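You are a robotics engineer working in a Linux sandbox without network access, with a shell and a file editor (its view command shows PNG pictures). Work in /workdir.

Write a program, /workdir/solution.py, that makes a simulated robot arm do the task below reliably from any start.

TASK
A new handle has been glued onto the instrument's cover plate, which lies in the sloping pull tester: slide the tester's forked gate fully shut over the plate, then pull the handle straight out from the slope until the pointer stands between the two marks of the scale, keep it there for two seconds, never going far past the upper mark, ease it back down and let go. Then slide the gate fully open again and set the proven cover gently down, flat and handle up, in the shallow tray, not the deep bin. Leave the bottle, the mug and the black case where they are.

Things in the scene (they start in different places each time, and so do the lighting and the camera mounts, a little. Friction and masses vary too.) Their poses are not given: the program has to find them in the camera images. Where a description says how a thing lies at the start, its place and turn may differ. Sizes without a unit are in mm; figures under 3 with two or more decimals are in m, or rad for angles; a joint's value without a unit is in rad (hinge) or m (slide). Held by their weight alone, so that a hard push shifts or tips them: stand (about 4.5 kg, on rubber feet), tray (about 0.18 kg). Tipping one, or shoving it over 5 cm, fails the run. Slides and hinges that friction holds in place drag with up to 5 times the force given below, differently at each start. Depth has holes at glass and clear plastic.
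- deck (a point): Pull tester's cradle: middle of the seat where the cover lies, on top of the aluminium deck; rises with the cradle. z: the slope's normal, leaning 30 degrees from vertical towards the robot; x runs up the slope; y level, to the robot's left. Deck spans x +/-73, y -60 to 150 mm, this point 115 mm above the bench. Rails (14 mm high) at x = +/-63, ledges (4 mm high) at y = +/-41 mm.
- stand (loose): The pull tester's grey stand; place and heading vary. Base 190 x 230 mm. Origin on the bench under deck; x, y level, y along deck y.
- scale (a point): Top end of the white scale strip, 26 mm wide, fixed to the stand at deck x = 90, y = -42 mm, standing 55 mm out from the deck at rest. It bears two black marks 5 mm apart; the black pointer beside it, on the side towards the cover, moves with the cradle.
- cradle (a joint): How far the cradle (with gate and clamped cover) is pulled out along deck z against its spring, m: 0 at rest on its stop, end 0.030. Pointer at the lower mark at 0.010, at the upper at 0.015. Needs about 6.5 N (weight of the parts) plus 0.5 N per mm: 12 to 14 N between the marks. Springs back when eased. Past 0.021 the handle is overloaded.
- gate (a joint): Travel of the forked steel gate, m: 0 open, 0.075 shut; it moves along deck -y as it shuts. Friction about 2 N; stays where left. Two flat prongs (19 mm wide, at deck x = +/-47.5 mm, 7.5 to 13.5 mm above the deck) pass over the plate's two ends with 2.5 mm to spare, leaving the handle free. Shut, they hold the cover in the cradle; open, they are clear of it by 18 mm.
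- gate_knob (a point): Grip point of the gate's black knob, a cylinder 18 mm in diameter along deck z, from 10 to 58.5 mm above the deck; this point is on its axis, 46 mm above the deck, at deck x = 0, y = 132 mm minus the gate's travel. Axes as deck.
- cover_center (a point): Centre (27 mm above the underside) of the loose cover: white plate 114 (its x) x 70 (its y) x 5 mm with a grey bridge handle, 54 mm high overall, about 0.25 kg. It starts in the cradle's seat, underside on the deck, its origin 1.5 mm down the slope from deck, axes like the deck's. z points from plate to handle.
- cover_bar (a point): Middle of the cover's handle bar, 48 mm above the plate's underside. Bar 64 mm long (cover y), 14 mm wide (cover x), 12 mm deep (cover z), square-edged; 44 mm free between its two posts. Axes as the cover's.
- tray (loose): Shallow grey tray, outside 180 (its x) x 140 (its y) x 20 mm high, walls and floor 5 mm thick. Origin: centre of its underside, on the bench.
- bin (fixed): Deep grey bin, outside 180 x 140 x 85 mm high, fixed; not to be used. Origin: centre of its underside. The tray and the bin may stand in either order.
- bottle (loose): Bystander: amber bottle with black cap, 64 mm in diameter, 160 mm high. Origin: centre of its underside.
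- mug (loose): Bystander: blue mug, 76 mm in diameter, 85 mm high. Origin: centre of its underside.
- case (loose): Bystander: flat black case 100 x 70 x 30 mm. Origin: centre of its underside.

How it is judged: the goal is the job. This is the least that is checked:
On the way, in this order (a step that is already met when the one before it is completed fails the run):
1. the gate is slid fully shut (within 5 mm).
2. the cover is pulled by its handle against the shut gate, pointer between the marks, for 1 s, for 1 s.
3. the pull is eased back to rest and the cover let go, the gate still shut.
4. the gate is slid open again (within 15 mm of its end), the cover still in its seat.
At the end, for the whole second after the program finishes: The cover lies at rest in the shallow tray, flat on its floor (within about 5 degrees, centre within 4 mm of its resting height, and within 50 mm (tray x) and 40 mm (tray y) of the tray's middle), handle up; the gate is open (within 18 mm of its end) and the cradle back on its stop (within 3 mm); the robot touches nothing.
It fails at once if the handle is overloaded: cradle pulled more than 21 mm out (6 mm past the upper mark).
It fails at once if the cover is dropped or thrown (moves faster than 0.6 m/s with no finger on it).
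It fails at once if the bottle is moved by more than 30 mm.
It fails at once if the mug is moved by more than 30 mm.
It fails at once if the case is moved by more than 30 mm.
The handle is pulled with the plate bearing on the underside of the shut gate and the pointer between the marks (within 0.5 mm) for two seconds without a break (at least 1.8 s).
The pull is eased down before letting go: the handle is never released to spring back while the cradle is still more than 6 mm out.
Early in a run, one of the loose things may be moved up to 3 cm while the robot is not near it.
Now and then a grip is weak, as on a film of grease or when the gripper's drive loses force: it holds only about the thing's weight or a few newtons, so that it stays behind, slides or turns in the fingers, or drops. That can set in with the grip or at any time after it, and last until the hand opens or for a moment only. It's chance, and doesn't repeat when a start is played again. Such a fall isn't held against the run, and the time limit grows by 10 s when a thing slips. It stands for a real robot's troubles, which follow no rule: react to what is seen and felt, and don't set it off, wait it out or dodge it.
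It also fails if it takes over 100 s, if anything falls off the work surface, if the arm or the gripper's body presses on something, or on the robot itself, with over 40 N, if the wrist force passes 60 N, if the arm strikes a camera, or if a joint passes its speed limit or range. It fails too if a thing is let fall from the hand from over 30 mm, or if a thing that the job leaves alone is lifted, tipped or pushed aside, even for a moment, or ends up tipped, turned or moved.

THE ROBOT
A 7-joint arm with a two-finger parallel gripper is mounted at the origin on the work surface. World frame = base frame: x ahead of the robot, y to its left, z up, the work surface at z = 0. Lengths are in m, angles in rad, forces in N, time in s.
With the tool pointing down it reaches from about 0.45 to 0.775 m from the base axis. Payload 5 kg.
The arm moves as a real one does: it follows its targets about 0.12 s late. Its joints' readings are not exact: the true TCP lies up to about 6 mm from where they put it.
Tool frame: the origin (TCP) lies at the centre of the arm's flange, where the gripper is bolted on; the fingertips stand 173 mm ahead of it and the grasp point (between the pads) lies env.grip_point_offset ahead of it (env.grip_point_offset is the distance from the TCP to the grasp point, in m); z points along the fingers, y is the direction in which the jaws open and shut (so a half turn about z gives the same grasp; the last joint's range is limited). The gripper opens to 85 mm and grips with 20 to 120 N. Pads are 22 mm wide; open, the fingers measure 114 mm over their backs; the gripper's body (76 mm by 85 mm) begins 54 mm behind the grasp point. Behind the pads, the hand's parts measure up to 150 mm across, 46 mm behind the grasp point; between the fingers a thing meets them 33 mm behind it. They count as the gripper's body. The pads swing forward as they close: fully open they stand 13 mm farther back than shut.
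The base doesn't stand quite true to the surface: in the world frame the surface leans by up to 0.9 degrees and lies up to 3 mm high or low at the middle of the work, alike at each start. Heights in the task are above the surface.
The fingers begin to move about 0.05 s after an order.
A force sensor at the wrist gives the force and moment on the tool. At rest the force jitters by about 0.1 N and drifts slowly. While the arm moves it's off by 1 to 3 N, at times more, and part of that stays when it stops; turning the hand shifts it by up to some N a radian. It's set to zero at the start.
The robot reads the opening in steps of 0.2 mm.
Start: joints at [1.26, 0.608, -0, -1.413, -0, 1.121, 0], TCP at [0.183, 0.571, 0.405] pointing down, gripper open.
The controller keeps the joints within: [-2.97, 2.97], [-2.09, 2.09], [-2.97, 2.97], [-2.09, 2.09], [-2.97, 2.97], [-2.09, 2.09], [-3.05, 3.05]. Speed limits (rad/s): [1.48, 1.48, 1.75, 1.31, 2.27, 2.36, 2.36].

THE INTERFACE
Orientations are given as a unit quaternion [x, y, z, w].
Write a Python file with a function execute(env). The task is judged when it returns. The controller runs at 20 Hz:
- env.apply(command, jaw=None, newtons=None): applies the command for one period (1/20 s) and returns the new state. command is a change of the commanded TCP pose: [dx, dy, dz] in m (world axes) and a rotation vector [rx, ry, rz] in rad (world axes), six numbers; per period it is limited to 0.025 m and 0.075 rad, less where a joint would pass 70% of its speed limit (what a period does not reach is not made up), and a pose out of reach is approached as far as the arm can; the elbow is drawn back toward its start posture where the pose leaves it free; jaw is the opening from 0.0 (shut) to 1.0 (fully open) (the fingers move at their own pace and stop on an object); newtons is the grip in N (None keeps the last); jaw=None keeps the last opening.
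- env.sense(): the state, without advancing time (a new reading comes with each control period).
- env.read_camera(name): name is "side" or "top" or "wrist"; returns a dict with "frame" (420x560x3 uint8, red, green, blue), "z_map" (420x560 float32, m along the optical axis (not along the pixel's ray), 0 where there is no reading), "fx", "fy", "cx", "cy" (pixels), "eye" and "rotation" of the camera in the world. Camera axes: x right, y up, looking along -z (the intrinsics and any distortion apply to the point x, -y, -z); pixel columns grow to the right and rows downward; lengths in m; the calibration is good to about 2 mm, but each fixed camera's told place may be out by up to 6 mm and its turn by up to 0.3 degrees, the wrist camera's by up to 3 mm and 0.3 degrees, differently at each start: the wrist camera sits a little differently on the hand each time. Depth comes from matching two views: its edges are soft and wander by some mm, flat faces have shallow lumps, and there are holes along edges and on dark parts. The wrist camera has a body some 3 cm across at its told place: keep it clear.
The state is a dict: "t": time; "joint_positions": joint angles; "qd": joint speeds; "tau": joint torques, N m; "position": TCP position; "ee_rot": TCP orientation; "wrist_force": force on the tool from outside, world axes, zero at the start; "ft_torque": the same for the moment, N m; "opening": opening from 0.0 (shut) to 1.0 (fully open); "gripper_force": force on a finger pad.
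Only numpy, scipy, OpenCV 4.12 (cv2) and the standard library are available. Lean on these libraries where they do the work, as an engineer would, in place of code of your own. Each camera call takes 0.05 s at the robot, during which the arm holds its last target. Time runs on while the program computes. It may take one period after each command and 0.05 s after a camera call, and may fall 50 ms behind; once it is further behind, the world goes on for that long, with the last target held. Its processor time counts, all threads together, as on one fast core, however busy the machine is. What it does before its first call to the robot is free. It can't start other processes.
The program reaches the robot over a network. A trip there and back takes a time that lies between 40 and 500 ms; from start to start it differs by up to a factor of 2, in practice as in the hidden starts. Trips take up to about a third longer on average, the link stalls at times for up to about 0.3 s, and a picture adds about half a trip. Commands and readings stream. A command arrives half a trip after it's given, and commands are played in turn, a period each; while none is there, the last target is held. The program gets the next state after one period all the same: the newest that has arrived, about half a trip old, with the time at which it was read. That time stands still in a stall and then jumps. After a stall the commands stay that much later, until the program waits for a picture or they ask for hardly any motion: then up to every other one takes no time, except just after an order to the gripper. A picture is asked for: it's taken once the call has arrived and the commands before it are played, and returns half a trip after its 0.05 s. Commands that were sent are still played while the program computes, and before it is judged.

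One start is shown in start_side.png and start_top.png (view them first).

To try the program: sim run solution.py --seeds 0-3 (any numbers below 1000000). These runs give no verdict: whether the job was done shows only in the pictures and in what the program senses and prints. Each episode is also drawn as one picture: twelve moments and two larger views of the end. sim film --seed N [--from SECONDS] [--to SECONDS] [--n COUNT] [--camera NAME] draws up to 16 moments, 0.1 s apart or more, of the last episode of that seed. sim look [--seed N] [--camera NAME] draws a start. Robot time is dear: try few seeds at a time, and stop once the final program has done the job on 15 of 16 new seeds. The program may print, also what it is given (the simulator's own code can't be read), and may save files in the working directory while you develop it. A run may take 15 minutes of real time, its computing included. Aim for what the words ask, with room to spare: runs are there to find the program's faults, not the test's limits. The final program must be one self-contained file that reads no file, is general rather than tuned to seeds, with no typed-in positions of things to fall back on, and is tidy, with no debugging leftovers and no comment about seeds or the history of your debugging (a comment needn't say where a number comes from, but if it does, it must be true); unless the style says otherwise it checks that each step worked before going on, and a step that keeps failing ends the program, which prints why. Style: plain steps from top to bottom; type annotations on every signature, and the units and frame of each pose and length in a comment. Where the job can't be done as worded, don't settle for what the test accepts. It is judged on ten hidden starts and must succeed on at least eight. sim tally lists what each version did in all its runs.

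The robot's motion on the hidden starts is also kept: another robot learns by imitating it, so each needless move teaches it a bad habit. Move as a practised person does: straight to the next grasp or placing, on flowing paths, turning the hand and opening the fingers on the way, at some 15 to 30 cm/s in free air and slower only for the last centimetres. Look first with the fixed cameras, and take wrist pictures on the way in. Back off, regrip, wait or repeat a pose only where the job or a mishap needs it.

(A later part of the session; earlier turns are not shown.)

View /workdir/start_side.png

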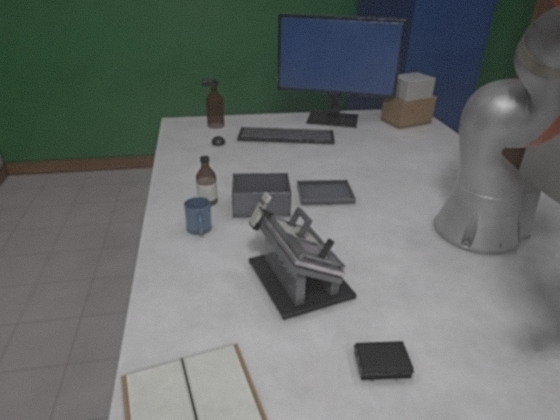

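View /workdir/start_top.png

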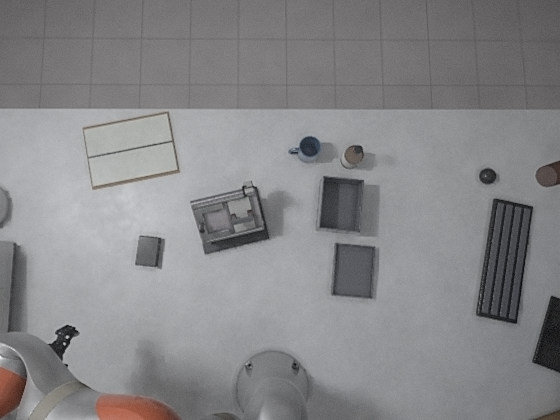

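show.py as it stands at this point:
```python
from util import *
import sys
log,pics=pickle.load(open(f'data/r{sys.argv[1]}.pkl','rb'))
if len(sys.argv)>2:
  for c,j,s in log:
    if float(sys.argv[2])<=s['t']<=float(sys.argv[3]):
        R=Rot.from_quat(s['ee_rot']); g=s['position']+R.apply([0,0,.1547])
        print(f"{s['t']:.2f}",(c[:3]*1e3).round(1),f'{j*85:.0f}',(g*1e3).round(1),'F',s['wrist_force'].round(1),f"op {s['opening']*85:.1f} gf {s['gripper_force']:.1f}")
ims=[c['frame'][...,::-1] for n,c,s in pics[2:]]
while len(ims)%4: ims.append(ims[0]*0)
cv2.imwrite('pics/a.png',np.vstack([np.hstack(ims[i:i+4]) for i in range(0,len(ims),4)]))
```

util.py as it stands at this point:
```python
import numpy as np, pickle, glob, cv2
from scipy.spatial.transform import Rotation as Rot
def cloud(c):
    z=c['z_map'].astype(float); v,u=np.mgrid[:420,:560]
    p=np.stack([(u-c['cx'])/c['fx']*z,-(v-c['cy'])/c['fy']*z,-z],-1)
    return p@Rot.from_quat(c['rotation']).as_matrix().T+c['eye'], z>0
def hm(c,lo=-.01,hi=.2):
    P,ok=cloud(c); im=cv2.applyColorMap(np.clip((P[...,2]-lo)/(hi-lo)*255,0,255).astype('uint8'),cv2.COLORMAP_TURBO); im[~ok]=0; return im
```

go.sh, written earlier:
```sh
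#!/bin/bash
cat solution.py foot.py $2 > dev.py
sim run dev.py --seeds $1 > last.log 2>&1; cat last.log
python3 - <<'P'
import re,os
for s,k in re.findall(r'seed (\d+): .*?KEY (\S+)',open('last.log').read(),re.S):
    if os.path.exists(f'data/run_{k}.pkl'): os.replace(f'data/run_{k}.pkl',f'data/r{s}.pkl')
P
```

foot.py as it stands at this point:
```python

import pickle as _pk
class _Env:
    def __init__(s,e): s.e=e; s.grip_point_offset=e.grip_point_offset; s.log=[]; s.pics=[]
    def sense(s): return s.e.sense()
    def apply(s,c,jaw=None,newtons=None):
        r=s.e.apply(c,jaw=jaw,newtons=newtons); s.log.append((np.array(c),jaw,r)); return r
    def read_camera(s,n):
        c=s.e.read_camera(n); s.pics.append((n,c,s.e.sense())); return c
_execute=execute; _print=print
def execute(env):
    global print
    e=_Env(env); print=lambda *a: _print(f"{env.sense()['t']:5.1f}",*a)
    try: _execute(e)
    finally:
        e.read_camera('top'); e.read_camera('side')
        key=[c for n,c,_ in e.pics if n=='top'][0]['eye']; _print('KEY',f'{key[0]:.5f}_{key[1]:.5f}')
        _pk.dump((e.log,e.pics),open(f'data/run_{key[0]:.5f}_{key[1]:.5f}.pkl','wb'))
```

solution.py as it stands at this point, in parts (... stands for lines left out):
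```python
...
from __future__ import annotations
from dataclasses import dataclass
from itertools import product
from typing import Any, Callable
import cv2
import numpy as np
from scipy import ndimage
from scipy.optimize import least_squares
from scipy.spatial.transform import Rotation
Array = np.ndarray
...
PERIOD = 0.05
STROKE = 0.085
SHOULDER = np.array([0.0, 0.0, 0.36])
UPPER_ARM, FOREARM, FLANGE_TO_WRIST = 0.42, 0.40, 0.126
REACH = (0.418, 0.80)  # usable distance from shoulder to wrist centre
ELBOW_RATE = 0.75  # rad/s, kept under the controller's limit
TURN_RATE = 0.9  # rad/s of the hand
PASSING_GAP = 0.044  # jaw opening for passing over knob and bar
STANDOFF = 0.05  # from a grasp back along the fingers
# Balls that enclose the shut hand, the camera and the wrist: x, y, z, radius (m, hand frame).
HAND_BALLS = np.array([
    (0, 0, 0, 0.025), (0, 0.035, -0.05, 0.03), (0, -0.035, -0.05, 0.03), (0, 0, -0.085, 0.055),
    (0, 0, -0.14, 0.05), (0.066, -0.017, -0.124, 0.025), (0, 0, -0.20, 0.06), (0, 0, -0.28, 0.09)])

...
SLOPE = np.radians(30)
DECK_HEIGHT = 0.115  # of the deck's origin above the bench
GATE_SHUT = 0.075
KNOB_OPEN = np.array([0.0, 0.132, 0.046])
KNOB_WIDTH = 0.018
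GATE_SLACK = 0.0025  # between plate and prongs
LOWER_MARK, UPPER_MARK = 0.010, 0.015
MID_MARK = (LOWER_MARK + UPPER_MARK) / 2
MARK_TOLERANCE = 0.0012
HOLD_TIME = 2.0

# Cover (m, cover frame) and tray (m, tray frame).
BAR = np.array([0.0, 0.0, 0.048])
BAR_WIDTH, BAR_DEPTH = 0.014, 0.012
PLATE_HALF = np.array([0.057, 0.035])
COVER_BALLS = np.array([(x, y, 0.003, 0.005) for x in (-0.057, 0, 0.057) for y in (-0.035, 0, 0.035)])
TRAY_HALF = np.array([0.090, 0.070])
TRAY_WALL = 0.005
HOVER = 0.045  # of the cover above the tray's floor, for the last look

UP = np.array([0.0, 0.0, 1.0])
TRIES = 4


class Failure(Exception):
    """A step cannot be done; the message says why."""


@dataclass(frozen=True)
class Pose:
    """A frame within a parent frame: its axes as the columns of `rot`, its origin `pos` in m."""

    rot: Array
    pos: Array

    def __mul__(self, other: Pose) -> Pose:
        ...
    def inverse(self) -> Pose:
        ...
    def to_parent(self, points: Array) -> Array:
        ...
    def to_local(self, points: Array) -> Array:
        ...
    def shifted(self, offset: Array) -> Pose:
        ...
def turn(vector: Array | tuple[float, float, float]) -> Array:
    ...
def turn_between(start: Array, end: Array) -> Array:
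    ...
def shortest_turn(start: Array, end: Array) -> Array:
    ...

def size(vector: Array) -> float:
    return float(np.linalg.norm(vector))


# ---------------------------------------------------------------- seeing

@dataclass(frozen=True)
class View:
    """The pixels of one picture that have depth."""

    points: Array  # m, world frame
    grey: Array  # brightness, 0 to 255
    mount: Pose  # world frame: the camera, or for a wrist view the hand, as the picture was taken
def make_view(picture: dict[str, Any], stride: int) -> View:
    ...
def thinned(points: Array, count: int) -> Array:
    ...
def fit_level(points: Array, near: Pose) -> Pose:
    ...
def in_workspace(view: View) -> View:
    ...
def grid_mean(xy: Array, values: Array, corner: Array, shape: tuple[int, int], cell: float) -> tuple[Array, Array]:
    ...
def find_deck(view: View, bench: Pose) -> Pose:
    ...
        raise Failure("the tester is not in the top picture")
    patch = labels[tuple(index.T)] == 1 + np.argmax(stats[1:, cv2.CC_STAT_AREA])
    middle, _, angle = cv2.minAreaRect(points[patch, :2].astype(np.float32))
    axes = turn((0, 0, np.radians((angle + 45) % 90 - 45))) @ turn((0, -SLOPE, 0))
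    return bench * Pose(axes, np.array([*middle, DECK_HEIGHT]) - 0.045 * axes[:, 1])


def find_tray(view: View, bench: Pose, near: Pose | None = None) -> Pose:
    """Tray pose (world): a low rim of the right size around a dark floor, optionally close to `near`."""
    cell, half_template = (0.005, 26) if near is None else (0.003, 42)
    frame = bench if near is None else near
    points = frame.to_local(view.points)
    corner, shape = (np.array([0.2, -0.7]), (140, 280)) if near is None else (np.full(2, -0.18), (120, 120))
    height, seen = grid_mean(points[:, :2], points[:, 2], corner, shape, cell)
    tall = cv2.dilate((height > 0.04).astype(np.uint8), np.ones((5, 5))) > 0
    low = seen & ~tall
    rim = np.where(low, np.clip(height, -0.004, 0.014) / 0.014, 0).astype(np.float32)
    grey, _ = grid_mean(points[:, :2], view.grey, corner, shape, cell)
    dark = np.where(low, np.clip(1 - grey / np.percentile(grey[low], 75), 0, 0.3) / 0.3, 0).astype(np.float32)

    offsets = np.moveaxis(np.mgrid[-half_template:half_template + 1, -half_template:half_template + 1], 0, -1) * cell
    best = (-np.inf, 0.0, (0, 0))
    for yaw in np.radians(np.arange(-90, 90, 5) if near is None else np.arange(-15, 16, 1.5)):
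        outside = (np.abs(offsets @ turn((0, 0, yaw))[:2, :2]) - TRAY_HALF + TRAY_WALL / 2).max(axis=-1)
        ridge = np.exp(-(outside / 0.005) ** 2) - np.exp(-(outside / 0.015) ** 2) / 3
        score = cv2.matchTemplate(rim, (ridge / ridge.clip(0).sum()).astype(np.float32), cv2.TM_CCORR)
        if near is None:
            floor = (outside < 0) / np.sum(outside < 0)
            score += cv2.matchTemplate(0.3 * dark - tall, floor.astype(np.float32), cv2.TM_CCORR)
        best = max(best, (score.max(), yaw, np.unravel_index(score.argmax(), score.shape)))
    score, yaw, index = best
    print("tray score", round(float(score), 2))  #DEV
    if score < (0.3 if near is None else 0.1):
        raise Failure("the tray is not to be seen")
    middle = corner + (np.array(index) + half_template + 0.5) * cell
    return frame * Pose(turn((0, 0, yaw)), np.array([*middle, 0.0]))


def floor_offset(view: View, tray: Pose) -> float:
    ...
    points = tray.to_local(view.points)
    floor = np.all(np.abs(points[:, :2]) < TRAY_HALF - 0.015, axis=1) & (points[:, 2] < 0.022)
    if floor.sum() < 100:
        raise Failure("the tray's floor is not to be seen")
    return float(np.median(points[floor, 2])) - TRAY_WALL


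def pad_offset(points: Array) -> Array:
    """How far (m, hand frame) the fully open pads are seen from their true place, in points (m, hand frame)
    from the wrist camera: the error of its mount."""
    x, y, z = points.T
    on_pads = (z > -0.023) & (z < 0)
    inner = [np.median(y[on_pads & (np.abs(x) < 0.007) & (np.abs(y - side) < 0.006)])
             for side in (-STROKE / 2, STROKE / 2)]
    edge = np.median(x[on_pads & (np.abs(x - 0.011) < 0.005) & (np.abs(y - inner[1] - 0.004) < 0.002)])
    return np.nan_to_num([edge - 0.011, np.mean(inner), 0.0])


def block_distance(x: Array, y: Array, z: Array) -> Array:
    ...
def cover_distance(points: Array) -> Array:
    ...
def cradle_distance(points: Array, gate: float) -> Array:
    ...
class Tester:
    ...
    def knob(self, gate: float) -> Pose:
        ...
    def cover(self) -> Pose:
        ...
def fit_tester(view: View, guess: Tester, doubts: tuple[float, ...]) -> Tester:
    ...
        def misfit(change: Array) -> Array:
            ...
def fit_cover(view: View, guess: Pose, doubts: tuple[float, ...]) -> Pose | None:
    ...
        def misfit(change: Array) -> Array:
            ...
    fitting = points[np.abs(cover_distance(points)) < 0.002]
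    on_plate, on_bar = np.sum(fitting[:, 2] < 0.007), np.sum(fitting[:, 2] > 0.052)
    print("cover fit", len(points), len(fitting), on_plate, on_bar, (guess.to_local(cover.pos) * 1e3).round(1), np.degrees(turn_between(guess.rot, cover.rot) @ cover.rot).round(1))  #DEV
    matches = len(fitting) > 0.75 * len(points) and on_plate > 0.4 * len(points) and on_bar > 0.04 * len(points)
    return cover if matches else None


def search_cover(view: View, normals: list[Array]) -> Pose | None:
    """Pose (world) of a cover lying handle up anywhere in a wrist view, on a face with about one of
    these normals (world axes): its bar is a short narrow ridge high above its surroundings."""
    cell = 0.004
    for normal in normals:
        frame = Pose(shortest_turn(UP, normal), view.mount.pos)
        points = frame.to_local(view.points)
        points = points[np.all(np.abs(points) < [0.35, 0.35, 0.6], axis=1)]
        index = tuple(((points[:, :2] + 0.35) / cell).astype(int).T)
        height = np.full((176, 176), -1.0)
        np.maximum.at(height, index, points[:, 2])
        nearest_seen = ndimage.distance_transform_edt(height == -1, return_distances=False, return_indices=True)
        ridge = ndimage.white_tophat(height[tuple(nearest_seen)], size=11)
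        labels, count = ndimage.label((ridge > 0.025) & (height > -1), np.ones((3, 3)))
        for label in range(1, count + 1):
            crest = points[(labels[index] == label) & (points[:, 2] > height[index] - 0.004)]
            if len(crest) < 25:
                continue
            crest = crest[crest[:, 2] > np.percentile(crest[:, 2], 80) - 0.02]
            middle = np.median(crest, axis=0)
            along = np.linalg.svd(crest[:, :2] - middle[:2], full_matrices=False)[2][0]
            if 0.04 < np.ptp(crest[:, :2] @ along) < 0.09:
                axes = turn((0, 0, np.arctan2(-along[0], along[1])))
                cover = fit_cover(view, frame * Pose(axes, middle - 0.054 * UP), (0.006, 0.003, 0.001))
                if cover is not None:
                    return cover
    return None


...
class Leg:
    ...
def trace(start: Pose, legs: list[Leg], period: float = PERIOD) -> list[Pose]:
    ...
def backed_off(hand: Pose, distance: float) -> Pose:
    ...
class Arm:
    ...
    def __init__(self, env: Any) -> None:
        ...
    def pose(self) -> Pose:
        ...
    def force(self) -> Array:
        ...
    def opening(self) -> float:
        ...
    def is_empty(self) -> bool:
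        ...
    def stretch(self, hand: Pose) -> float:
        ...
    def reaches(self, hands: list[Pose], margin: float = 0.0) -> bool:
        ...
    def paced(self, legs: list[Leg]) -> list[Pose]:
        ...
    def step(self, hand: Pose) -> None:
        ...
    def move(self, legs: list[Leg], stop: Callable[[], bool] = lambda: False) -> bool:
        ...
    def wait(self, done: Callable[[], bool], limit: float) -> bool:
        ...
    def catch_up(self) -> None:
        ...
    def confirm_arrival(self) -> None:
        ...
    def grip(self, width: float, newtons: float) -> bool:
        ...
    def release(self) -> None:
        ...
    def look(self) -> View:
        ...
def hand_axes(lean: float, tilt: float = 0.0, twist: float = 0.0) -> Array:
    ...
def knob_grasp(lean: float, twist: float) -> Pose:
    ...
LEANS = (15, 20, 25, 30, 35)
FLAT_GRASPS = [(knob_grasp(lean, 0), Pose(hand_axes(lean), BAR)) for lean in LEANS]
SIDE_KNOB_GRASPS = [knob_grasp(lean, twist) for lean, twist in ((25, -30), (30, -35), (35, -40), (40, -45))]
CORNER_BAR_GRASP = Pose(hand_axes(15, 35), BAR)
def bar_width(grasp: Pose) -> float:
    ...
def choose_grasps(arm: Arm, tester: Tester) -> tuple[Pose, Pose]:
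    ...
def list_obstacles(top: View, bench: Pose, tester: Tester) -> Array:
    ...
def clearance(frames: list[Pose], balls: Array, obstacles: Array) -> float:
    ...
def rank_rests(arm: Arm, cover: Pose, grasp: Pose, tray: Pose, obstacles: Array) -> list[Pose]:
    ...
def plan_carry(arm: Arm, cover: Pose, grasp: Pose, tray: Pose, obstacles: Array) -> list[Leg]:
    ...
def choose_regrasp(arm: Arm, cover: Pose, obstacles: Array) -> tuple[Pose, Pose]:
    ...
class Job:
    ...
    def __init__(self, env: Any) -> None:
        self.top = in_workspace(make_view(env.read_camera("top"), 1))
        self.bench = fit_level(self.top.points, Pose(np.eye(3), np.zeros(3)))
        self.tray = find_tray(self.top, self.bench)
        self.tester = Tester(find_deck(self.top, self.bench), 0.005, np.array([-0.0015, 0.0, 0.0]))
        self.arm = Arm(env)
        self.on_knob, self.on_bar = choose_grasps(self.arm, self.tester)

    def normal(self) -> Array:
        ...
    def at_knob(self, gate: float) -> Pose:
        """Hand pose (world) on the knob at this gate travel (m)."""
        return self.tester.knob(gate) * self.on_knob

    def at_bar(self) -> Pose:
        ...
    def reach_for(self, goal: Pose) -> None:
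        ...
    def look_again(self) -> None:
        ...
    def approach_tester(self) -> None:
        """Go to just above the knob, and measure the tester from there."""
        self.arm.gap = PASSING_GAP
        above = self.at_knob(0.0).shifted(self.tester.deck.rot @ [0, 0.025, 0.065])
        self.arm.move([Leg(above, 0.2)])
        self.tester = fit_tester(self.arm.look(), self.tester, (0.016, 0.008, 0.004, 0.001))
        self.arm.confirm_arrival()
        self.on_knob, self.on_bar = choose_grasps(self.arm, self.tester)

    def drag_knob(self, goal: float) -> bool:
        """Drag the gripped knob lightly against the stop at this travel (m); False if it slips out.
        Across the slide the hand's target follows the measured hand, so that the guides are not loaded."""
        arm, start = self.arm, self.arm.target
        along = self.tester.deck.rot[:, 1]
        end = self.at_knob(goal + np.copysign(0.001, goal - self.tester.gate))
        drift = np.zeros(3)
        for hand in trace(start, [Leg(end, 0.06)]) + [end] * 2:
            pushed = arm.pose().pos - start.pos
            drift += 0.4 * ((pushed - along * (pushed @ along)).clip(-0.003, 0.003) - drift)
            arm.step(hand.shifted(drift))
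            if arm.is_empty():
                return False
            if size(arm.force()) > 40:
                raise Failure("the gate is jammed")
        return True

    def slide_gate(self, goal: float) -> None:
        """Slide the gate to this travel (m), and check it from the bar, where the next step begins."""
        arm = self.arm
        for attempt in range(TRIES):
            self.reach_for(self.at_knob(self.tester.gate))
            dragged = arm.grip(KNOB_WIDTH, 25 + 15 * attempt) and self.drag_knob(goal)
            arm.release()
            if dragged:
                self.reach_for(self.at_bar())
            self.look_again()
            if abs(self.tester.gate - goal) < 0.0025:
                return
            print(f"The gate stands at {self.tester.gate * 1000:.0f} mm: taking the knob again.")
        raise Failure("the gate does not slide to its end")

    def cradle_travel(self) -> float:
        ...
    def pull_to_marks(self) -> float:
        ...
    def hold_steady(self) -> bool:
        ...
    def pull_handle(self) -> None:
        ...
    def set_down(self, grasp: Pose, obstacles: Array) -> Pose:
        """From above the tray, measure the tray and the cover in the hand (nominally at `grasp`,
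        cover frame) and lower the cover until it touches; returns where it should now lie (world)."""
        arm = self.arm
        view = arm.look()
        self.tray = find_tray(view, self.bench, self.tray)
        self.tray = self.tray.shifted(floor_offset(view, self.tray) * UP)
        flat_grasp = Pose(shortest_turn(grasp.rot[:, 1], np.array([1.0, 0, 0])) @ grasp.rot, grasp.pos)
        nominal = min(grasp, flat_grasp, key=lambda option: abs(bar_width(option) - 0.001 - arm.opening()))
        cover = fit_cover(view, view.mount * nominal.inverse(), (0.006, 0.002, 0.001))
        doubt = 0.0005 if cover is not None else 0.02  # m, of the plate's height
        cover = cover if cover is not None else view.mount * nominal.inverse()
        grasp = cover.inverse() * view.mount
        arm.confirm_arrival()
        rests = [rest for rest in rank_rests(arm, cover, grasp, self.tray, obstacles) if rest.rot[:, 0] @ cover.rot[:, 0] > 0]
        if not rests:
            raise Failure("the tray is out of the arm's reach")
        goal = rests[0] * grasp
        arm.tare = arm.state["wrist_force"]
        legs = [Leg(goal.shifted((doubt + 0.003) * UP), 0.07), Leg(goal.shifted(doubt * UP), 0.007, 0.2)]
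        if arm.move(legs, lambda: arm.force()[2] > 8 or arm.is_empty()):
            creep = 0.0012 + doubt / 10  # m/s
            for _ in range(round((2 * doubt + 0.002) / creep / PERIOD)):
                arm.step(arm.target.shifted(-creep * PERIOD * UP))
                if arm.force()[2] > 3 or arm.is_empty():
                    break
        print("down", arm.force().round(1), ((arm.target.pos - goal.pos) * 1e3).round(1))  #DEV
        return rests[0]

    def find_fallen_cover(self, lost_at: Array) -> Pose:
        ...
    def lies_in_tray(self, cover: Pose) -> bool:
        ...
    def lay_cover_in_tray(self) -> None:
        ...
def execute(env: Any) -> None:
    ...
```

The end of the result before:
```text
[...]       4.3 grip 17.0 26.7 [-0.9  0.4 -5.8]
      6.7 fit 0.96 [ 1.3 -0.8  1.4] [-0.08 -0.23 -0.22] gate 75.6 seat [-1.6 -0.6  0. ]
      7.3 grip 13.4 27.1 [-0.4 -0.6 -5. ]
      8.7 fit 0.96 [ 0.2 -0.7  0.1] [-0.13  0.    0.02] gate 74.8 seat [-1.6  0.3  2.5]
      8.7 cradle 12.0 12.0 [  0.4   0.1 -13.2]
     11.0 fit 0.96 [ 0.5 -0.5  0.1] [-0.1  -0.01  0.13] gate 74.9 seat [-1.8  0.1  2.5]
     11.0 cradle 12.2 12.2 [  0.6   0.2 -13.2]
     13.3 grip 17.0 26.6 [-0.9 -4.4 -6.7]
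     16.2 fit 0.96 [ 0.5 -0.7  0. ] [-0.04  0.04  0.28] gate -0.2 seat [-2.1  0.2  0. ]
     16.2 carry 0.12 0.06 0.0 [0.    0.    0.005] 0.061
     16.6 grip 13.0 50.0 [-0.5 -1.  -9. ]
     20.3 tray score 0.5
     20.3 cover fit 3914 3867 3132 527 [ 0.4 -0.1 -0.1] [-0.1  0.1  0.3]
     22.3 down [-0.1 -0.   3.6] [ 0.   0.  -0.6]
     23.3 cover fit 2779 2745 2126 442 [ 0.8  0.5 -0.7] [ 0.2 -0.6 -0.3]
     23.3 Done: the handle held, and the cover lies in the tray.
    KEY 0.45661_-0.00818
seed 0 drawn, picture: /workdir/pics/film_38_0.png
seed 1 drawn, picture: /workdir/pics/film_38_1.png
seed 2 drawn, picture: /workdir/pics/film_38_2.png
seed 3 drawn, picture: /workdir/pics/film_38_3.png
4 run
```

```bash
cd /workdir; python3 show.py 1 15.3 17.6; echo;  python3 show.py 1 28.8 30;  echo; python3 show.py 3 4.2 5.9;echo; python3 show.py 3 13.2 15.3; python3 show.py 1
```

View /workdir/pics/film_38_1.png

```text
15.33 [0. 0. 0.] 0 [552.  116.1 155.3] F [-0.2  0.1  0.3] op 44.1 gf 0.0
15.38 [0. 0. 0.] 0 [552.  116.1 155.4] F [-0.2  0.2  0.3] op 44.1 gf 0.0
15.43 [0. 0. 0.] 0 [552.1 116.1 155.4] F [0.2 0.1 0.3] op 42.7 gf 0.0
15.48 [0. 0. 0.] 0 [552.2 116.1 155.5] F [0.  0.  0.4] op 35.8 gf 0.0
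15.54 [0. 0. 0.] 0 [552.2 116.2 155.5] F [-0.   0.2  0.2] op 27.0 gf 0.0
15.59 [0. 0. 0.] 0 [552.2 116.2 155.5] F [0.  0.2 0.3] op 19.5 gf 0.0
15.64 [0. 0. 0.] 0 [552.2 116.1 155.5] F [-6.2  1.8 10.7] op 13.0 gf 51.6
15.68 [-0.3  0.1  0.6] 0 [552.2 116.2 155.5] F [-4.   1.4  5.7] op 13.0 gf 49.9
15.73 [-1.   0.2  1.7] 0 [552.2 116.2 155.5] F [-3.9  1.3  5.6] op 13.0 gf 49.9
15.79 [-1.5  0.3  2.7] 0 [552.1 116.2 155.6] F [-1.8  0.8  1.9] op 13.0 gf 49.4
15.83 [-2.1  0.4  3.6] 0 [552.  116.2 155.7] F [ 0.3  0.3 -2.2] op 13.0 gf 48.8
15.88 [-2.5  0.4  4.4] 0 [551.5 116.2 156.5] F [ 0.6  0.3 -2.4] op 13.0 gf 48.8
15.93 [-2.8  0.5  5. ] 0 [550.5 116.4 158.2] F [ 1.2  0.4 -2.6] op 13.0 gf 48.8
15.99 [-2.4  0.4  5.7] 0 [548.7 116.7 161.2] F [ 0.3 -0.9 -2.8] op 13.0 gf 48.8
16.04 [-1.5  0.3  6.4] 0 [546.7 117.  164.8] F [ 0.6 -0.7 -2.5] op 13.0 gf 48.8
16.08 [-0.6  0.1  6.7] 0 [544.7 117.4 168.3] F [-0.1  0.5 -2.4] op 13.0 gf 48.8
16.14 [ 0.4 -0.1  6.8] 0 [541.6 118.  173.9] F [-1.5  0.  -2.8] op 13.0 gf 48.8
16.19 [ 1.5 -0.3  6.5] 0 [538.7 118.5 179. ] F [-0.5 -0.1 -2.8] op 13.0 gf 48.8
16.24 [ 2.7 -0.5  5.9] 0 [535.7 119.  184.2] F [-0.  -0.5 -2. ] op 13.0 gf 48.8
16.28 [ 3.8 -0.7  5. ] 0 [533.3 119.4 188.5] F [-0.2  0.  -1.6] op 13.0 gf 48.8
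16.34 [ 4.7 -1.5  3.9] 0 [530.2 119.8 194.2] F [ 0.2 -0.3 -0.4] op 13.0 gf 48.8
16.39 [ 5.5 -2.7  2.7] 0 [527.9 120.1 198.6] F [-0.4 -0.7 -1.5] op 13.0 gf 48.8
16.44 [ 5.8 -3.7  1.8] 0 [526.  120.3 202.3] F [-0.8  0.6 -1.7] op 13.0 gf 48.8
16.48 [ 5.6 -4.7  1.5] 0 [524.8 120.2 204.7] F [-0.7 -0.4 -1.2] op 13.0 gf 48.8
16.53 [ 5.2 -5.6  1.2] 0 [523.7 119.5 206.8] F [-0.8 -0.  -1.2] op 13.0 gf 48.8
16.59 [ 4.7 -6.5  0.9] 0 [522.8 117.5 208.2] F [ 0.3  0.2 -1.1] op 13.0 gf 48.8
16.64 [ 4.  -7.3  0.6] 0 [522.2 114.8 208.8] F [ 0.1  0.6 -2.1] op 13.0 gf 48.8
16.69 [ 3.1 -8.   0.4] 0 [521.6 111.2 209.2] F [-0.7  1.4 -2.4] op 13.0 gf 48.8
16.74 [ 2.2 -8.7  0.2] 0 [520.9 106.7 209.5] F [-0.8  0.4 -0.9] op 13.0 gf 48.8
16.79 [ 1.1 -9.3  0.1] 0 [520.1 101.2 209.8] F [-0.1  0.2 -1.9] op 13.0 gf 48.8
16.79 [ 0.  -9.9  0.1] 0 [520.1 101.2 209.8] F [-0.1  0.2 -1.9] op 13.0 gf 48.8
16.79 [ -1.1 -10.4   0. ] 0 [520.1 101.2 209.8] F [-0.1  0.2 -1.9] op 13.0 gf 48.8
16.79 [ -1.6 -11.    0. ] 0 [520.1 101.2 209.8] F [-0.1  0.2 -1.9] op 13.0 gf 48.8
16.99 [ -1.6 -11.6   0. ] 0 [516.5  75.4 210.5] F [ 1.1 -3.  -2.8] op 13.0 gf 48.7
17.03 [ -1.7 -12.1   0. ] 0 [516.2  73.3 210.6] F [ 1.3  1.  -2.4] op 13.0 gf 48.8
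17.09 [ -1.8 -12.6   0. ] 0 [515.4  68.7 210.6] F [ 0.7  4.1 -1.9] op 13.0 gf 48.8
17.14 [ -1.8 -13.    0. ] 0 [514.4  61.5 210.6] F [-0.1  2.4 -2.4] op 13.0 gf 48.8
17.18 [ -1.9 -13.3   0. ] 0 [513.4  53.8 210.7] F [-1.2  0.3 -2.3] op 13.0 gf 48.8
17.19 [ -1.9 -13.6   0. ] 0 [513.2  52.2 210.7] F [-0.8  0.4 -2. ] op 13.0 gf 48.8
17.29 [ -2.  -13.8   0. ] 0 [510.2  30.4 210.7] F [ 0.7  1.2 -1.6] op 13.0 gf 48.8
17.34 [ -2.  -13.9   0. ] 0 [508.6  18.5 210.7] F [ 0.4  2.6 -2.3] op 13.0 gf 48.8
17.39 [ -2. -14.   0.] 0 [506.9   6.  210.7] F [ 0.1  1.7 -1.7] op 13.0 gf 48.8
17.44 [ -2. -14.   0.] 0 [505.1  -6.8 210.7] F [-0.2  0.8 -3.9] op 13.0 gf 48.8
17.49 [ -2.  -13.9   0. ] 0 [503.2 -20.  210.7] F [ 0.3 -0.3 -2.8] op 13.0 gf 48.8
17.54 [ -1.9 -13.8   0. ] 0 [501.4 -33.5 210.7] F [ 0.8  1.2 -1.6] op 13.0 gf 48.8
17.58 [ -1.9 -13.5   0. ] 0 [499.8 -44.9 210.7] F [ 1.7  0.4 -1.6] op 13.0 gf 48.8


4.20 [0. 0. 0.] 0 [559.2 166.7 158.4] F [ 0.9 -0.1 -0.8] op 35.8 gf 0.0
4.26 [0. 0. 0.] 0 [559.5 166.6 157.9] F [ 0.2 -0.1 -0.4] op 27.0 gf 0.0
4.30 [0. 0. 0.] 0 [559.7 166.6 157.8] F [ 0.  -0.  -0.1] op 20.8 gf 0.0
4.35 [0. 0. 0.] 0 [559.8 166.6 157.8] F [-2.4  0.3  4.9] op 17.0 gf 26.7
4.41 [ 0.  -0.3  0. ] 0 [559.8 166.6 157.8] F [-3.1  0.5  5.3] op 17.0 gf 26.7
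4.44 [ 0.1 -0.9  0. ] 0 [559.8 166.6 157.8] F [-3.2  0.4  5.5] op 17.0 gf 26.8
4.50 [ 0.1 -1.4 -0. ] 0 [559.8 166.6 157.8] F [-3.3  0.4  5.6] op 17.0 gf 26.8
4.56 [ 0.1 -2.  -0. ] 0 [559.8 166.6 157.8] F [-3.4  1.   5.4] op 17.0 gf 26.8
4.61 [ 0.1 -2.5 -0. ] 0 [559.9 166.5 157.8] F [-4.1  3.4  5.7] op 17.0 gf 26.9
4.66 [ 0.2 -3.  -0. ] 0 [559.9 166.2 157.8] F [-5.8  8.1  6.3] op 17.0 gf 27.1
4.70 [ 0.2 -3.4 -0. ] 0 [560.  165.6 157.8] F [-5.8  8.1  6.5] op 17.0 gf 27.1
4.76 [ 0.2 -3.8 -0. ] 0 [560.  164.  157.8] F [-6.1  8.2  6. ] op 17.0 gf 27.1
4.81 [ 0.2 -4.1 -0. ] 0 [560.1 161.8 157.8] F [-6.5  8.3  6. ] op 17.0 gf 27.1
4.86 [ 0.2 -4.4 -0.1] 0 [560.3 159.3 157.8] F [-7.1  8.5  6.6] op 17.0 gf 27.2
4.91 [ 0.2 -4.5 -0.1] 0 [560.4 156.2 157.7] F [-8.1  8.8  7.5] op 17.0 gf 27.3
4.96 [ 0.2 -4.7 -0. ] 0 [560.6 152.8 157.7] F [-8.7  8.   8.8] op 17.0 gf 27.5
5.01 [ 0.2 -4.7 -0. ] 0 [560.8 149.  157.7] F [-8.7  7.7 10.3] op 17.0 gf 27.6
5.06 [ 0.2 -4.7 -0. ] 0 [561.  144.8 157.7] F [-9.1  7.4 11.7] op 17.0 gf 27.7
5.11 [ 0.2 -4.6 -0. ] 0 [561.3 140.5 157.6] F [-9.8  6.5 12.6] op 17.0 gf 27.8
5.15 [ 0.2 -4.4 -0. ] 0 [561.5 136.7 157.6] F [-10.6   7.5  14.2] op 17.0 gf 28.0
5.20 [ 0.2 -4.1 -0. ] 0 [561.7 132.1 157.6] F [-12.    7.2  15.1] op 17.0 gf 28.1
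5.26 [ 0.2 -3.8 -0. ] 0 [562.  126.6 157.6] F [-11.5   6.5  16.9] op 17.0 gf 28.3
5.29 [ 0.2 -3.5 -0. ] 0 [562.1 123.5 157.5] F [-12.4   7.1  16.9] op 17.0 gf 28.4
5.36 [ 0.2 -3.  -0. ] 0 [562.4 117.5 157.5] F [-12.9   7.3  19.6] op 17.0 gf 28.5
5.40 [ 0.1 -2.6  0. ] 0 [562.6 113.9 157.5] F [-13.8   7.4  20.3] op 17.0 gf 28.6
5.46 [ 0.1 -2.1  0. ] 0 [562.9 109.1 157.5] F [-14.4   7.2  20.9] op 17.0 gf 28.7
5.51 [ 0.1 -1.5  0. ] 0 [563.1 105.4 157.5] F [-14.9   6.7  20.5] op 17.0 gf 28.8
5.56 [ 0.1 -0.9  0. ] 0 [563.2 102.1 157.5] F [-14.3   6.5  21.2] op 17.0 gf 28.8
5.61 [ 0.  -0.4  0. ] 0 [563.4  99.1 157.5] F [-14.9   6.6  21.8] op 17.0 gf 28.8
5.66 [ 0. -0.  0.] 0 [563.6  96.7 157.5] F [-14.7   6.6  22.2] op 17.0 gf 28.8
5.71 [0.  0.  0.1] 0 [563.7  94.8 157.5] F [-14.8   7.2  22.4] op 17.0 gf 28.8
5.76 [0. 0. 0.] 0 [563.7  93.4 157.6] F [-14.2   6.6  21.4] op 17.0 gf 28.7
5.81 [0. 0. 0.] 44 [563.8  92.5 157.6] F [-14.1   6.6  20.2] op 17.0 gf 28.7
5.86 [0. 0. 0.] 44 [563.8  92.1 157.6] F [-14.    6.7  19.3] op 17.0 gf 28.6

13.20 [0. 0. 0.] 0 [563.9  90.9 158.4] F [-0.2 -0.1 -0.3] op 19.5 gf 0.0
13.26 [0. 0. 0.] 0 [563.6  90.9 158.3] F [-7.1  0.5  3.2] op 17.0 gf 26.6
13.31 [-0.1  0.3 -0.1] 0 [563.6  90.9 158.3] F [-6.8  0.4  2.6] op 17.0 gf 26.5
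13.36 [-0.1  0.9 -0. ] 0 [563.6  90.9 158.3] F [-6.5  0.3  2.6] op 17.0 gf 26.5
13.41 [-0.1  1.4  0. ] 0 [563.6  90.9 158.3] F [-6.5  0.2  2.4] op 17.0 gf 26.5
13.46 [-0.1  2.   0. ] 0 [563.6  90.9 158.3] F [-6.1  0.1  2.4] op 17.0 gf 26.5
13.51 [-0.1  2.5  0. ] 0 [563.6  91.  158.3] F [-4.8 -1.8  2. ] op 17.0 gf 26.4
13.55 [-0.2  2.9  0. ] 0 [563.5  91.1 158.3] F [-2.7 -5.9  0.8] op 17.0 gf 26.1
13.60 [-0.2  3.4  0. ] 0 [563.4  91.5 158.3] F [-0.2 -8.7 -1.4] op 17.0 gf 25.8
13.66 [-0.2  3.7  0.1] 0 [563.3  93.  158.3] F [ 0.3 -8.4 -1. ] op 17.0 gf 25.7
13.71 [-0.2  4.1  0.1] 0 [563.2  94.8 158.3] F [ 0.3 -8.4 -1.9] op 17.0 gf 25.7
13.74 [-0.2  4.3  0.1] 0 [563.2  96.4 158.3] F [ 0.6 -8.9 -2.1] op 17.0 gf 25.7
13.80 [-0.2  4.5  0.1] 0 [563.   99.6 158.3] F [ 0.7 -8.7 -2.7] op 17.0 gf 25.5
13.86 [-0.2  4.6  0.1] 0 [562.8 103.4 158.3] F [ 1.6 -9.  -5.1] op 17.0 gf 25.4
13.91 [-0.2  4.7  0. ] 0 [562.6 107.  158.4] F [ 3.1 -8.3 -6.6] op 17.0 gf 25.3
13.95 [-0.2  4.7  0. ] 0 [562.4 110.3 158.4] F [ 2.4 -8.  -6.6] op 17.0 gf 25.2
13.99 [-0.2  4.6  0. ] 0 [562.3 113.8 158.4] F [ 1.8 -8.  -6.7] op 17.0 gf 25.2
14.06 [-0.2  4.4  0. ] 0 [562.  119.7 158.5] F [ 0.3 -7.6 -6.4] op 17.0 gf 25.2
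14.09 [-0.2  4.2  0. ] 0 [561.8 122.7 158.5] F [ 1.  -7.8 -7.1] op 17.0 gf 25.2
14.15 [-0.2  3.9  0. ] 0 [561.5 128.1 158.5] F [ 0.7 -8.2 -6.8] op 17.0 gf 25.2
14.20 [-0.2  3.6  0. ] 0 [561.3 132.7 158.6] F [ 1.6 -7.8 -8.2] op 17.0 gf 25.2
14.26 [-0.2  3.2  0. ] 0 [561.  138.  158.6] F [ 1.3 -7.6 -7.9] op 17.0 gf 25.1
14.31 [-0.2  2.7  0. ] 0 [560.8 142.4 158.6] F [ 2.2 -7.2 -7.8] op 17.0 gf 25.1
14.35 [-0.1  2.2 -0. ] 0 [560.6 145.9 158.6] F [ 2.1 -7.5 -7.8] op 17.0 gf 25.1
14.41 [-0.1  1.7 -0. ] 0 [560.3 150.5 158.7] F [ 1.8 -7.7 -7.4] op 17.0 gf 25.1
14.44 [-0.1  1.2 -0. ] 0 [560.2 153.  158.7] F [ 1.5 -7.3 -7.9] op 17.0 gf 25.1
14.51 [-0.1  0.6 -0. ] 0 [560.  157.3 158.7] F [ 1.3 -6.8 -7.6] op 17.0 gf 25.1
14.56 [-0.   0.1 -0. ] 0 [559.8 160.1 158.7] F [ 1.8 -7.7 -7.5] op 17.0 gf 25.1
14.61 [-0. -0. -0.] 0 [559.7 162.4 158.7] F [ 1.9 -7.8 -7.2] op 17.0 gf 25.1
14.65 [-0. -0. -0.] 0 [559.6 163.9 158.7] F [ 2.3 -7.8 -7.2] op 17.0 gf 25.1
14.71 [0. 0. 0.] 44 [559.5 165.4 158.7] F [ 2.3 -6.9 -7. ] op 17.0 gf 25.1
14.76 [0. 0. 0.] 44 [559.5 166.1 158.7] F [ 3.1 -9.  -6.5] op 17.0 gf 25.1
14.79 [0. 0. 0.] 44 [559.4 166.2 158.7] F [  3.9 -10.9  -6.4] op 17.0 gf 25.1
14.84 [0. 0. 0.] 44 [559.4 166.2 158.7] F [  4.2 -11.8  -6.2] op 17.0 gf 25.1
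14.91 [0. 0. 0.] 44 [559.5 167.  158.8] F [-0.4  0.4 -0.2] op 24.1 gf 0.0
14.93 [ 0. -1. -0.] 44 [559.5 167.3 158.8] F [-0.6  0.  -0.1] op 27.8 gf 0.0
14.93 [ 0.1 -3.1 -0. ] 44 [559.5 167.3 158.8] F [-0.6  0.  -0.1] op 27.8 gf 0.0
14.93 [ 0.2 -5.  -0.1] 44 [559.5 167.3 158.8] F [-0.6  0.  -0.1] op 27.8 gf 0.0
14.93 [ 0.3 -6.8 -0.1] 44 [559.5 167.3 158.8] F [-0.6  0.  -0.1] op 27.8 gf 0.0
15.15 [ 0.3 -8.4 -0.1] 44 [559.5 167.5 158.8] F [-0.3 -0.1 -0.4] op 44.1 gf 0.0
15.21 [ 0.4 -9.7 -0.2] 44 [559.5 167.5 158.9] F [-0.3 -0.1 -0.4] op 44.1 gf 0.0
15.26 [  0.4 -10.7  -0.2] 44 [559.5 167.5 158.9] F [-0.4  0.1 -0.4] op 44.1 gf 0.0
```

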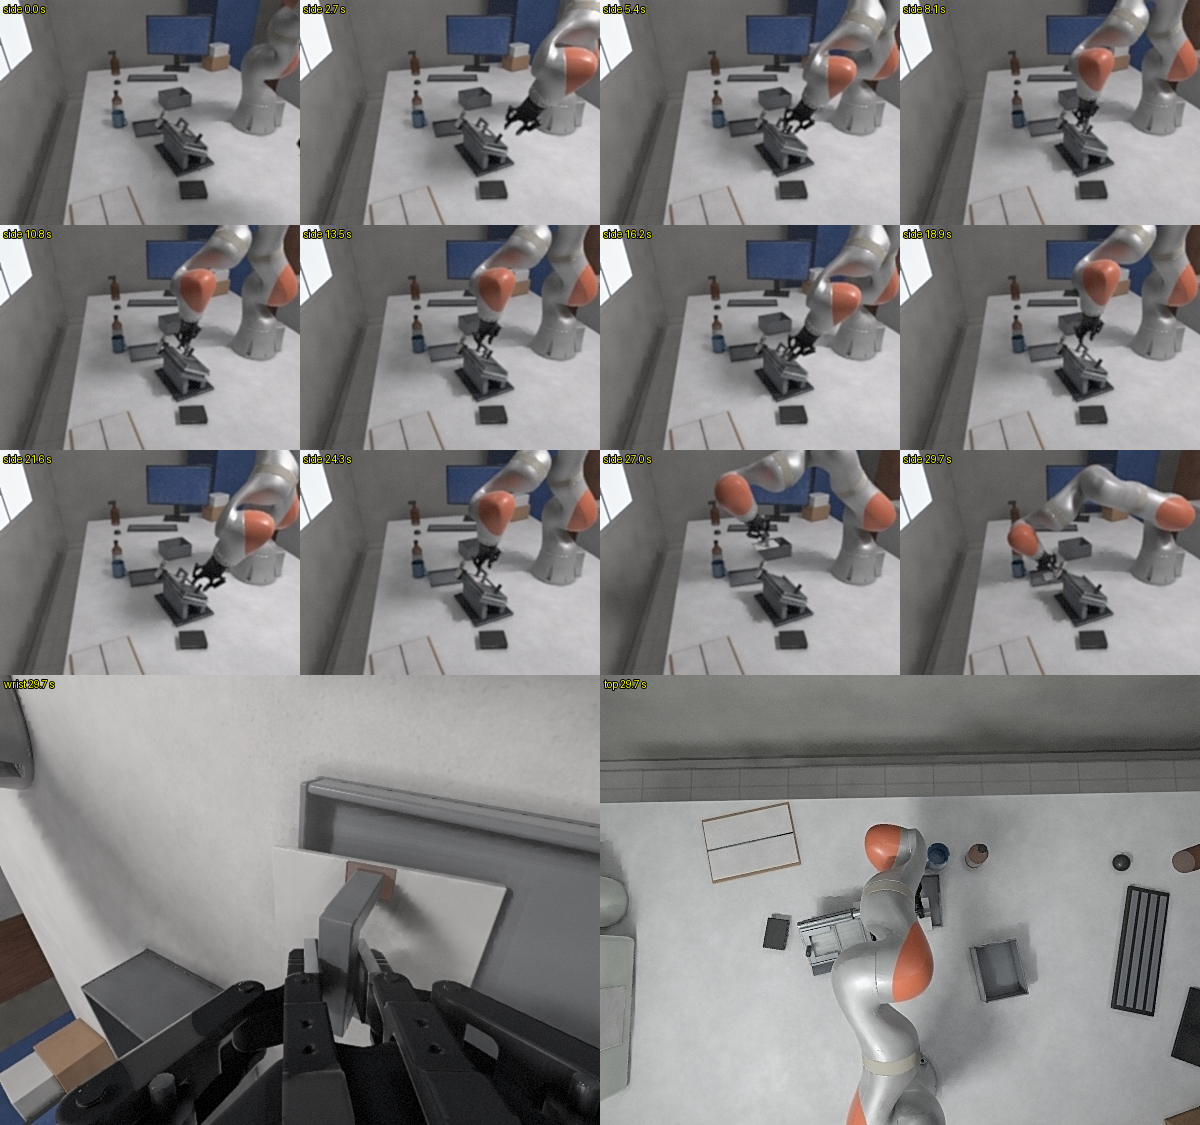

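```bash
cd /workdir; rm data/r1.pkl; python3 - <<'E'
s=open('solution.py').read()
def rep(a,b):
    global s
    assert s.count(a)==1,a
    s=s.replace(a,b)
a=s.index("def find_tray"); b=s.index("def pad_offset")
s=s[:a]+'''def find_tray(view: View, bench: Pose) -> Pose:
    """Rough tray pose (world) from above: a low rim of the right size around a dark floor."""
    cell, corner, shape, half_template = 0.005, np.array([0.2, -0.7]), (140, 280), 26
    points = bench.to_local(view.points)
    height, seen = grid_mean(points[:, :2], points[:, 2], corner, shape, cell)
    grey, _ = grid_mean(points[:, :2], view.grey, corner, shape, cell)
    tall = cv2.dilate((height > 0.04).astype(np.uint8), np.ones((5, 5))) > 0
    low = seen & ~tall
    rim = np.where(low, np.clip(height, -0.004, 0.014) / 0.014, 0).astype(np.float32)
    dark = np.where(low, np.clip(1 - grey / np.percentile(grey[low], 75), 0, 0.3), -1.0 * tall).astype(np.float32)

    span = np.arange(-half_template, half_template + 1) * cell
    offsets = np.stack(np.meshgrid(span, span, indexing="ij"), axis=-1)
    best = (-np.inf, 0.0, (0, 0))
    for yaw in np.radians(np.arange(-90, 90, 5)):
        outside = (np.abs(offsets @ turn(yaw * UP)[:2, :2]) - TRAY_HALF + TRAY_WALL / 2).max(axis=-1)
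        ridge = np.exp(-(outside / 0.005) ** 2) - np.exp(-(outside / 0.015) ** 2) / 3
        floor = (outside < 0) / np.sum(outside < 0)
        score = (cv2.matchTemplate(rim, (ridge / ridge.clip(0).sum()).astype(np.float32), cv2.TM_CCORR)
                 + cv2.matchTemplate(dark, floor.astype(np.float32), cv2.TM_CCORR))
        best = max(best, (score.max(), yaw, np.unravel_index(score.argmax(), score.shape)))
    score, yaw, index = best
    print("tray score", round(float(score), 2))  #DEV
    if score < 0.35:
        raise Failure("the tray is not in the top picture")
    middle = corner + (np.array(index) + half_template + 0.5) * cell
    return bench * Pose(turn(yaw * UP), np.array([*middle, 0.0]))


'''+s[b:]
rep('''@dataclass(frozen=True)
class Tester''','''def tray_distance(points: Array) -> Array:
    """Signed distance (m) from points in the tray frame to the tray and the bench under it."""
    x, y, z = np.abs(points[:, 0]) - TRAY_HALF[0], np.abs(points[:, 1]) - TRAY_HALF[1], points[:, 2]
    wall = np.abs(np.maximum(x, y) + TRAY_WALL / 2) - TRAY_WALL / 2
    return np.min([z, block_distance(x, y, z - TRAY_WALL),
                   block_distance(wall, np.full_like(z, -1), z - TRAY_HEIGHT)], axis=0)


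@dataclass(frozen=True)
class Tester''')
rep("TRAY_WALL = 0.005\n","TRAY_WALL, TRAY_HEIGHT = 0.005, 0.020\n")
rep('''def search_cover''','''def fit_tray(view: View, guess: Pose) -> Pose:
    """Tray pose (world) fitted to a wrist view, up to 5 cm from the guess."""
    points = guess.to_local(view.points)
    outside = (np.abs(points[:, :2]) - TRAY_HALF).max(axis=1)
    around = (outside > 0.05) & (outside < 0.15) & (np.abs(points[:, 2]) < 0.02)
    if around.sum() < 200:
        raise Failure("the bench around the tray is not to be seen")
    level = np.median(points[around, 2])
    points = thinned(points[(outside < 0.07) & (np.abs(points[:, 2] - level - 0.008) < 0.015)], 2000)
    steps = np.arange(-0.048, 0.05, 0.008)
    shift = min((np.array([x, y, level]) for x, y in product(steps, steps)),
                key=lambda option: np.abs(tray_distance(points[:1000] - option)).clip(0, 0.004).sum())
    change = np.r_[shift, 0, 0, 0]

    def misfit(change: Array) -> Array:
        return tray_distance((points - change[:3]) @ turn(change[3:]))

    for doubt in (0.004, 0.001):
        change = least_squares(misfit, change, loss="cauchy", f_scale=doubt / 2,
                               x_scale=[1, 1, 1, 10, 10, 10], ftol=1e-3, max_nfev=15).x
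    tray = guess * Pose(turn(change[3:]), change[:3])
    on_rim = (points[:, 2] - change[2] > 0.016) & (np.abs(misfit(change)) < 0.002)
    print("tray fit", np.mean(np.abs(misfit(change)) < 0.0015).round(2), on_rim.sum(), (change[:3] * 1e3).round(1), np.degrees(change[3:]).round(1))  #DEV
    if np.mean(np.abs(misfit(change)) < 0.0015) < 0.7 or on_rim.sum() < 15:
        raise Failure("the wrist picture does not match the tray")
    return tray


def search_cover''')
rep('''        self.tray = find_tray(view, self.bench, self.tray)
        self.tray = self.tray.shifted(floor_offset(view, self.tray) * UP)
''','''        self.tray = fit_tray(view, self.tray)
''')
rep("min(grasp, flat_grasp, key=lambda option: abs(bar_width(option) - 0.001 - arm.opening()))","flat_grasp if arm.opening() < BAR_WIDTH else grasp")
rep('''        return self.tester.knob(gate) * self.on_knob
''','''        return self.knob_open.shifted(-gate * self.tester.deck.rot[:, 1])
''')
rep('''        self.on_knob, self.on_bar = choose_grasps(self.arm, self.tester)

    def normal''','''        self.plan_grasps()

    def plan_grasps(self) -> None:
        """Choose the grasps for the tester as it is now known."""
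        on_knob, self.on_bar = choose_grasps(self.arm, self.tester)  # on_bar: hand, cover frame
        self.knob_open = self.tester.knob(0.0) * on_knob  # hand on the open gate's knob, world frame

    def normal''')
rep("        self.on_knob, self.on_bar = choose_grasps(self.arm, self.tester)\n","        self.plan_grasps()\n")
a=s.index("    def drag_knob"); b=s.index("    def slide_gate")
s=s[:a]+'''    def drag_knob(self, goal: float) -> bool:
        """Drag the gripped knob lightly against the stop at this travel (m); False if it slips out.
        Across the slide the hand yields to the force it feels, and so learns where the guides run."""
        arm, start = self.arm, self.arm.target
        along = self.tester.deck.rot[:, 1]
        end = start.shifted(-(goal - self.tester.gate + np.copysign(0.001, goal - self.tester.gate)) * along)
        drift = np.zeros(3)
        for hand in trace(start, [Leg(end, 0.06)]) + [end] * 2:
            unloaded = arm.pose().pos + arm.force() / CONTACT_STIFFNESS - start.pos
            drift += 0.5 * ((unloaded - along * (unloaded @ along)).clip(-0.003, 0.003) - drift)
            arm.step(hand.shifted(drift))
            if arm.is_empty():
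                return False
            if size(arm.force()) > 45:
                raise Failure("the gate is jammed")
        self.knob_open = self.knob_open.shifted(drift)
        return True

'''+s[b:]
rep("PASSING_GAP = 0.044","CONTACT_STIFFNESS = 25000.0  # N/m, of the hand against something rigid\nPASSING_GAP = 0.044")
rep("- goal) < 0.0025","- goal) < 0.003")
open('solution.py','w').write(s)
f=open('foot.py').read()
f=f.replace("        e.read_camera('top'); e.read_camera('side')\n","")
open('foot.py','w').write(f)
E
cat > off3.py <<'E'
from util import *
import solution as S, time, sys
class Env:
    grip_point_offset=.1547
    def __init__(s,p): s.p=p
    def sense(s): return s.p[2]
    def read_camera(s,n): return s.p[1]
def load(seed):
    log,pics=pickle.load(open(f'data/r{seed}.pkl','rb')); W=[p for p in pics if p[0]=='wrist']
    arm=S.Arm(Env(W[0])); views=[]
    for p in W[1:]: arm.env.p=p; views.append(arm.look())
    top=S.in_workspace(S.make_view(pics[0][1],1)); b=S.fit_level(top.points,S.Pose(np.eye(3),np.zeros(3)))
    return arm,views,top,b
if __name__=='__main__':
  rng=np.random.default_rng(1)
  for seed in sys.argv[1:]:
    arm,views,top,b=load(seed); tr=S.find_tray(top,b); d=S.find_deck(top,b)
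    S.print=print; t=time.process_time(); T0=S.fit_tray(views[-2],tr); t=time.process_time()-t
    D0=S.fit_tester(views[0],S.Tester(d,.005,np.array([-.0015,0,0])),(.016,.008,.004,.001)); S.print=lambda *a:None
    et=[];ed=[]
    for a in np.arange(10)*.628:
        o=.03*np.array([np.cos(a),np.sin(a),0]); y=S.turn(S.UP*rng.uniform(-.07,.07))
        try: et.append(round(S.size(S.fit_tray(views[-2],S.Pose(y@tr.rot,tr.pos+o)).pos-T0.pos)*1e3,1))
        except S.Failure: et.append('F')
        try: D=S.fit_tester(views[0],S.Tester(S.Pose(y@d.rot,d.pos+o),.005,np.array([-.0015,0,0])),(.016,.008,.004,.001)); ed.append(round(S.size(D.knob(D.gate).pos-D0.knob(D0.gate).pos)*1e3+S.size(D.deck.pos-D0.deck.pos)*1e3,1))
        except S.Failure: ed.append('F')
    print(seed,round(t,2),et,ed)
    c=S.search_cover(views[-1],[S.UP]); print('search',c and T0.to_local(c.pos).round(4))
    c=S.search_cover(views[-3],[S.UP,d.rot[:,2]]); print('search',c and D0.deck.to_local(c.pos).round(4))
E
./go.sh 1; mv data/r1.pkl data/r1.keep; cp data/r1.keep data/r1.pkl;  OPENBLAS_NUM_THREADS=1 python3 off3.py 0 1 3
```

```text
seed 1: ran (38.43 s, 0.28 s of it while the program computed)
  peaks (forces smoothed over 0.04 s; joint_speed as a share of its limit): {'wrist_N': 17.25, 'joint_speed': 0.58}
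  printed:
      0.2 tray score 0.75
      0.5 grasps 25.0 CORNER
      2.5 fit 0.92 [-1.3 -7.4  6.3] [ 0.27 -0.17 -0.26] gate 2.5 seat [-2.2  0.5  0. ]
      2.5 grasps 25.0 CORNER
      3.6 grip 16.9 27.0 [-1.4  8.3 -7.3]
      7.5 fit 0.94 [ 3.2 -2.4  1.1] [-0.16 -0.34  0.24] gate 74.1 seat [-2.1  0.2  0. ]
      8.1 grip 16.4 24.3 [ 0.5  0.7 -1.6]
      9.5 fit 0.96 [-0.1 -0.1  0.1] [-0.07 -0.01 -0.16] gate 73.9 seat [-2.1  0.3  2.5]
      9.5 cradle 11.8 11.8 [ -0.7   0.7 -13.3]
     11.8 fit 0.95 [-0.  -0.2  0.1] [-0.08 -0.   -0.15] gate 73.9 seat [-2.1  0.4  2.5]
     11.8 cradle 11.9 11.9 [ -0.4   0.4 -13.4]
     15.5 grip 16.9 26.9 [-1.4  1.9 -6.7]
     19.4 fit 0.94 [-0.5 -0.2  0. ] [-0.06 -0.02 -0.35] gate 3.6 seat [-1.9  0.5  0. ]
     19.4 The gate stands at 4 mm: taking the knob again.
     21.8 grip 16.6 41.0 [ 3.  -1.5  3.8]
     24.6 fit 0.93 [ 0.2  0.9 -0.3] [-0.03  0.05 -0.01] gate 4.5 seat [-1.7  0.4  0. ]
     24.6 The gate stands at 5 mm: taking the knob again.
     27.0 grip 16.1 54.5 [ 3.9 -0.4  3.4]
     29.8 fit 0.94 [ 0.2  1.8 -0.1] [-0.15 -0.   -0.37] gate -0.3 seat [-1.7  0.6  0. ]
     29.9 carry 0.24 0.06 0.0 [-0.     0.     0.005] 0.06
     30.4 grip 15.5 48.6 [-1.  -0.5 -4.6]
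     34.0 tray fit 0.95 71 [ 29.  -20.3   7.5] [ 0.1 -0.6 -3.7]
     34.0 cover fit 3189 2992 2024 564 [-0.7 -0.1 -0.2] [-0.1  0.5 -0. ]
     35.9 down [-0.5  1.   3.8] [ 0.   0.  -0.7]
     37.0 cover fit 3393 3206 2485 442 [ 0.7  0.6 -0.3] [0.  0.1 0.4]
     37.0 Done: the handle held, and the cover lies in the tray.
    KEY 0.43212_-0.00833
seed 1 drawn, picture: /workdir/pics/film_39_1.png
1 run
tray score 0.72
tray fit 0.91 127 [ 9.7 -9.1  1.8] [ 0.3 -0.3  2.9]
fit 0.93 [-12.2   1.9   5.9] [ 0.47  0.25 -0.42] gate 9.8 seat [-0.4  0.2  0. ]
0 0.09 [0.2, 0.0, 0.1, 0.1, 0.1, 0.1, 4.7, 0.0, 0.2, 0.1] [0.1, 0.2, 0.1, 0.2, 0.2, 0.2, 0.2, 'F', 'F', 0.2]
search [0.0009 0.0075 0.005 ]
search [0.0002 0.0162 0.0013]
tray fit 0.95 71 [ 29.  -20.3   7.5] [ 0.1 -0.6 -3.7]
fit 0.92 [-1.3 -7.4  6.3] [ 0.27 -0.17 -0.26] gate 2.5 seat [-2.2  0.5  0. ]
1 0.08 [4.9, 0.2, 33.4, 0.3, 24.9, 28.4, 12.2, 0.2, 0.1, 0.1] [0.4, 0.2, 0.0, 0.4, 0.1, 0.3, 0.3, 0.3, 0.0, 0.3]
search None
search [0.0016 0.0116 0.0006]
tray fit 0.94 93 [26.4 -3.3 -5.6] [ 0.1 -0.6  0.3]
fit 0.93 [-10.3  11.9  -1.8] [ 1.72 -0.12  1.25] gate 0.7 seat [-2.5  0.4  0. ]
3 0.08 [4.5, 0.4, 0.3, 4.5, 0.2, 0.5, 0.4, 4.2, 4.5, 4.5] [0.1, 0.0, 0.2, 0.1, 0.2, 0.1, 0.0, 0.2, 0.1, 0.1]
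search [0.0061 0.0057 0.0045]
search [0.0002 0.0171 0.001 ]
```

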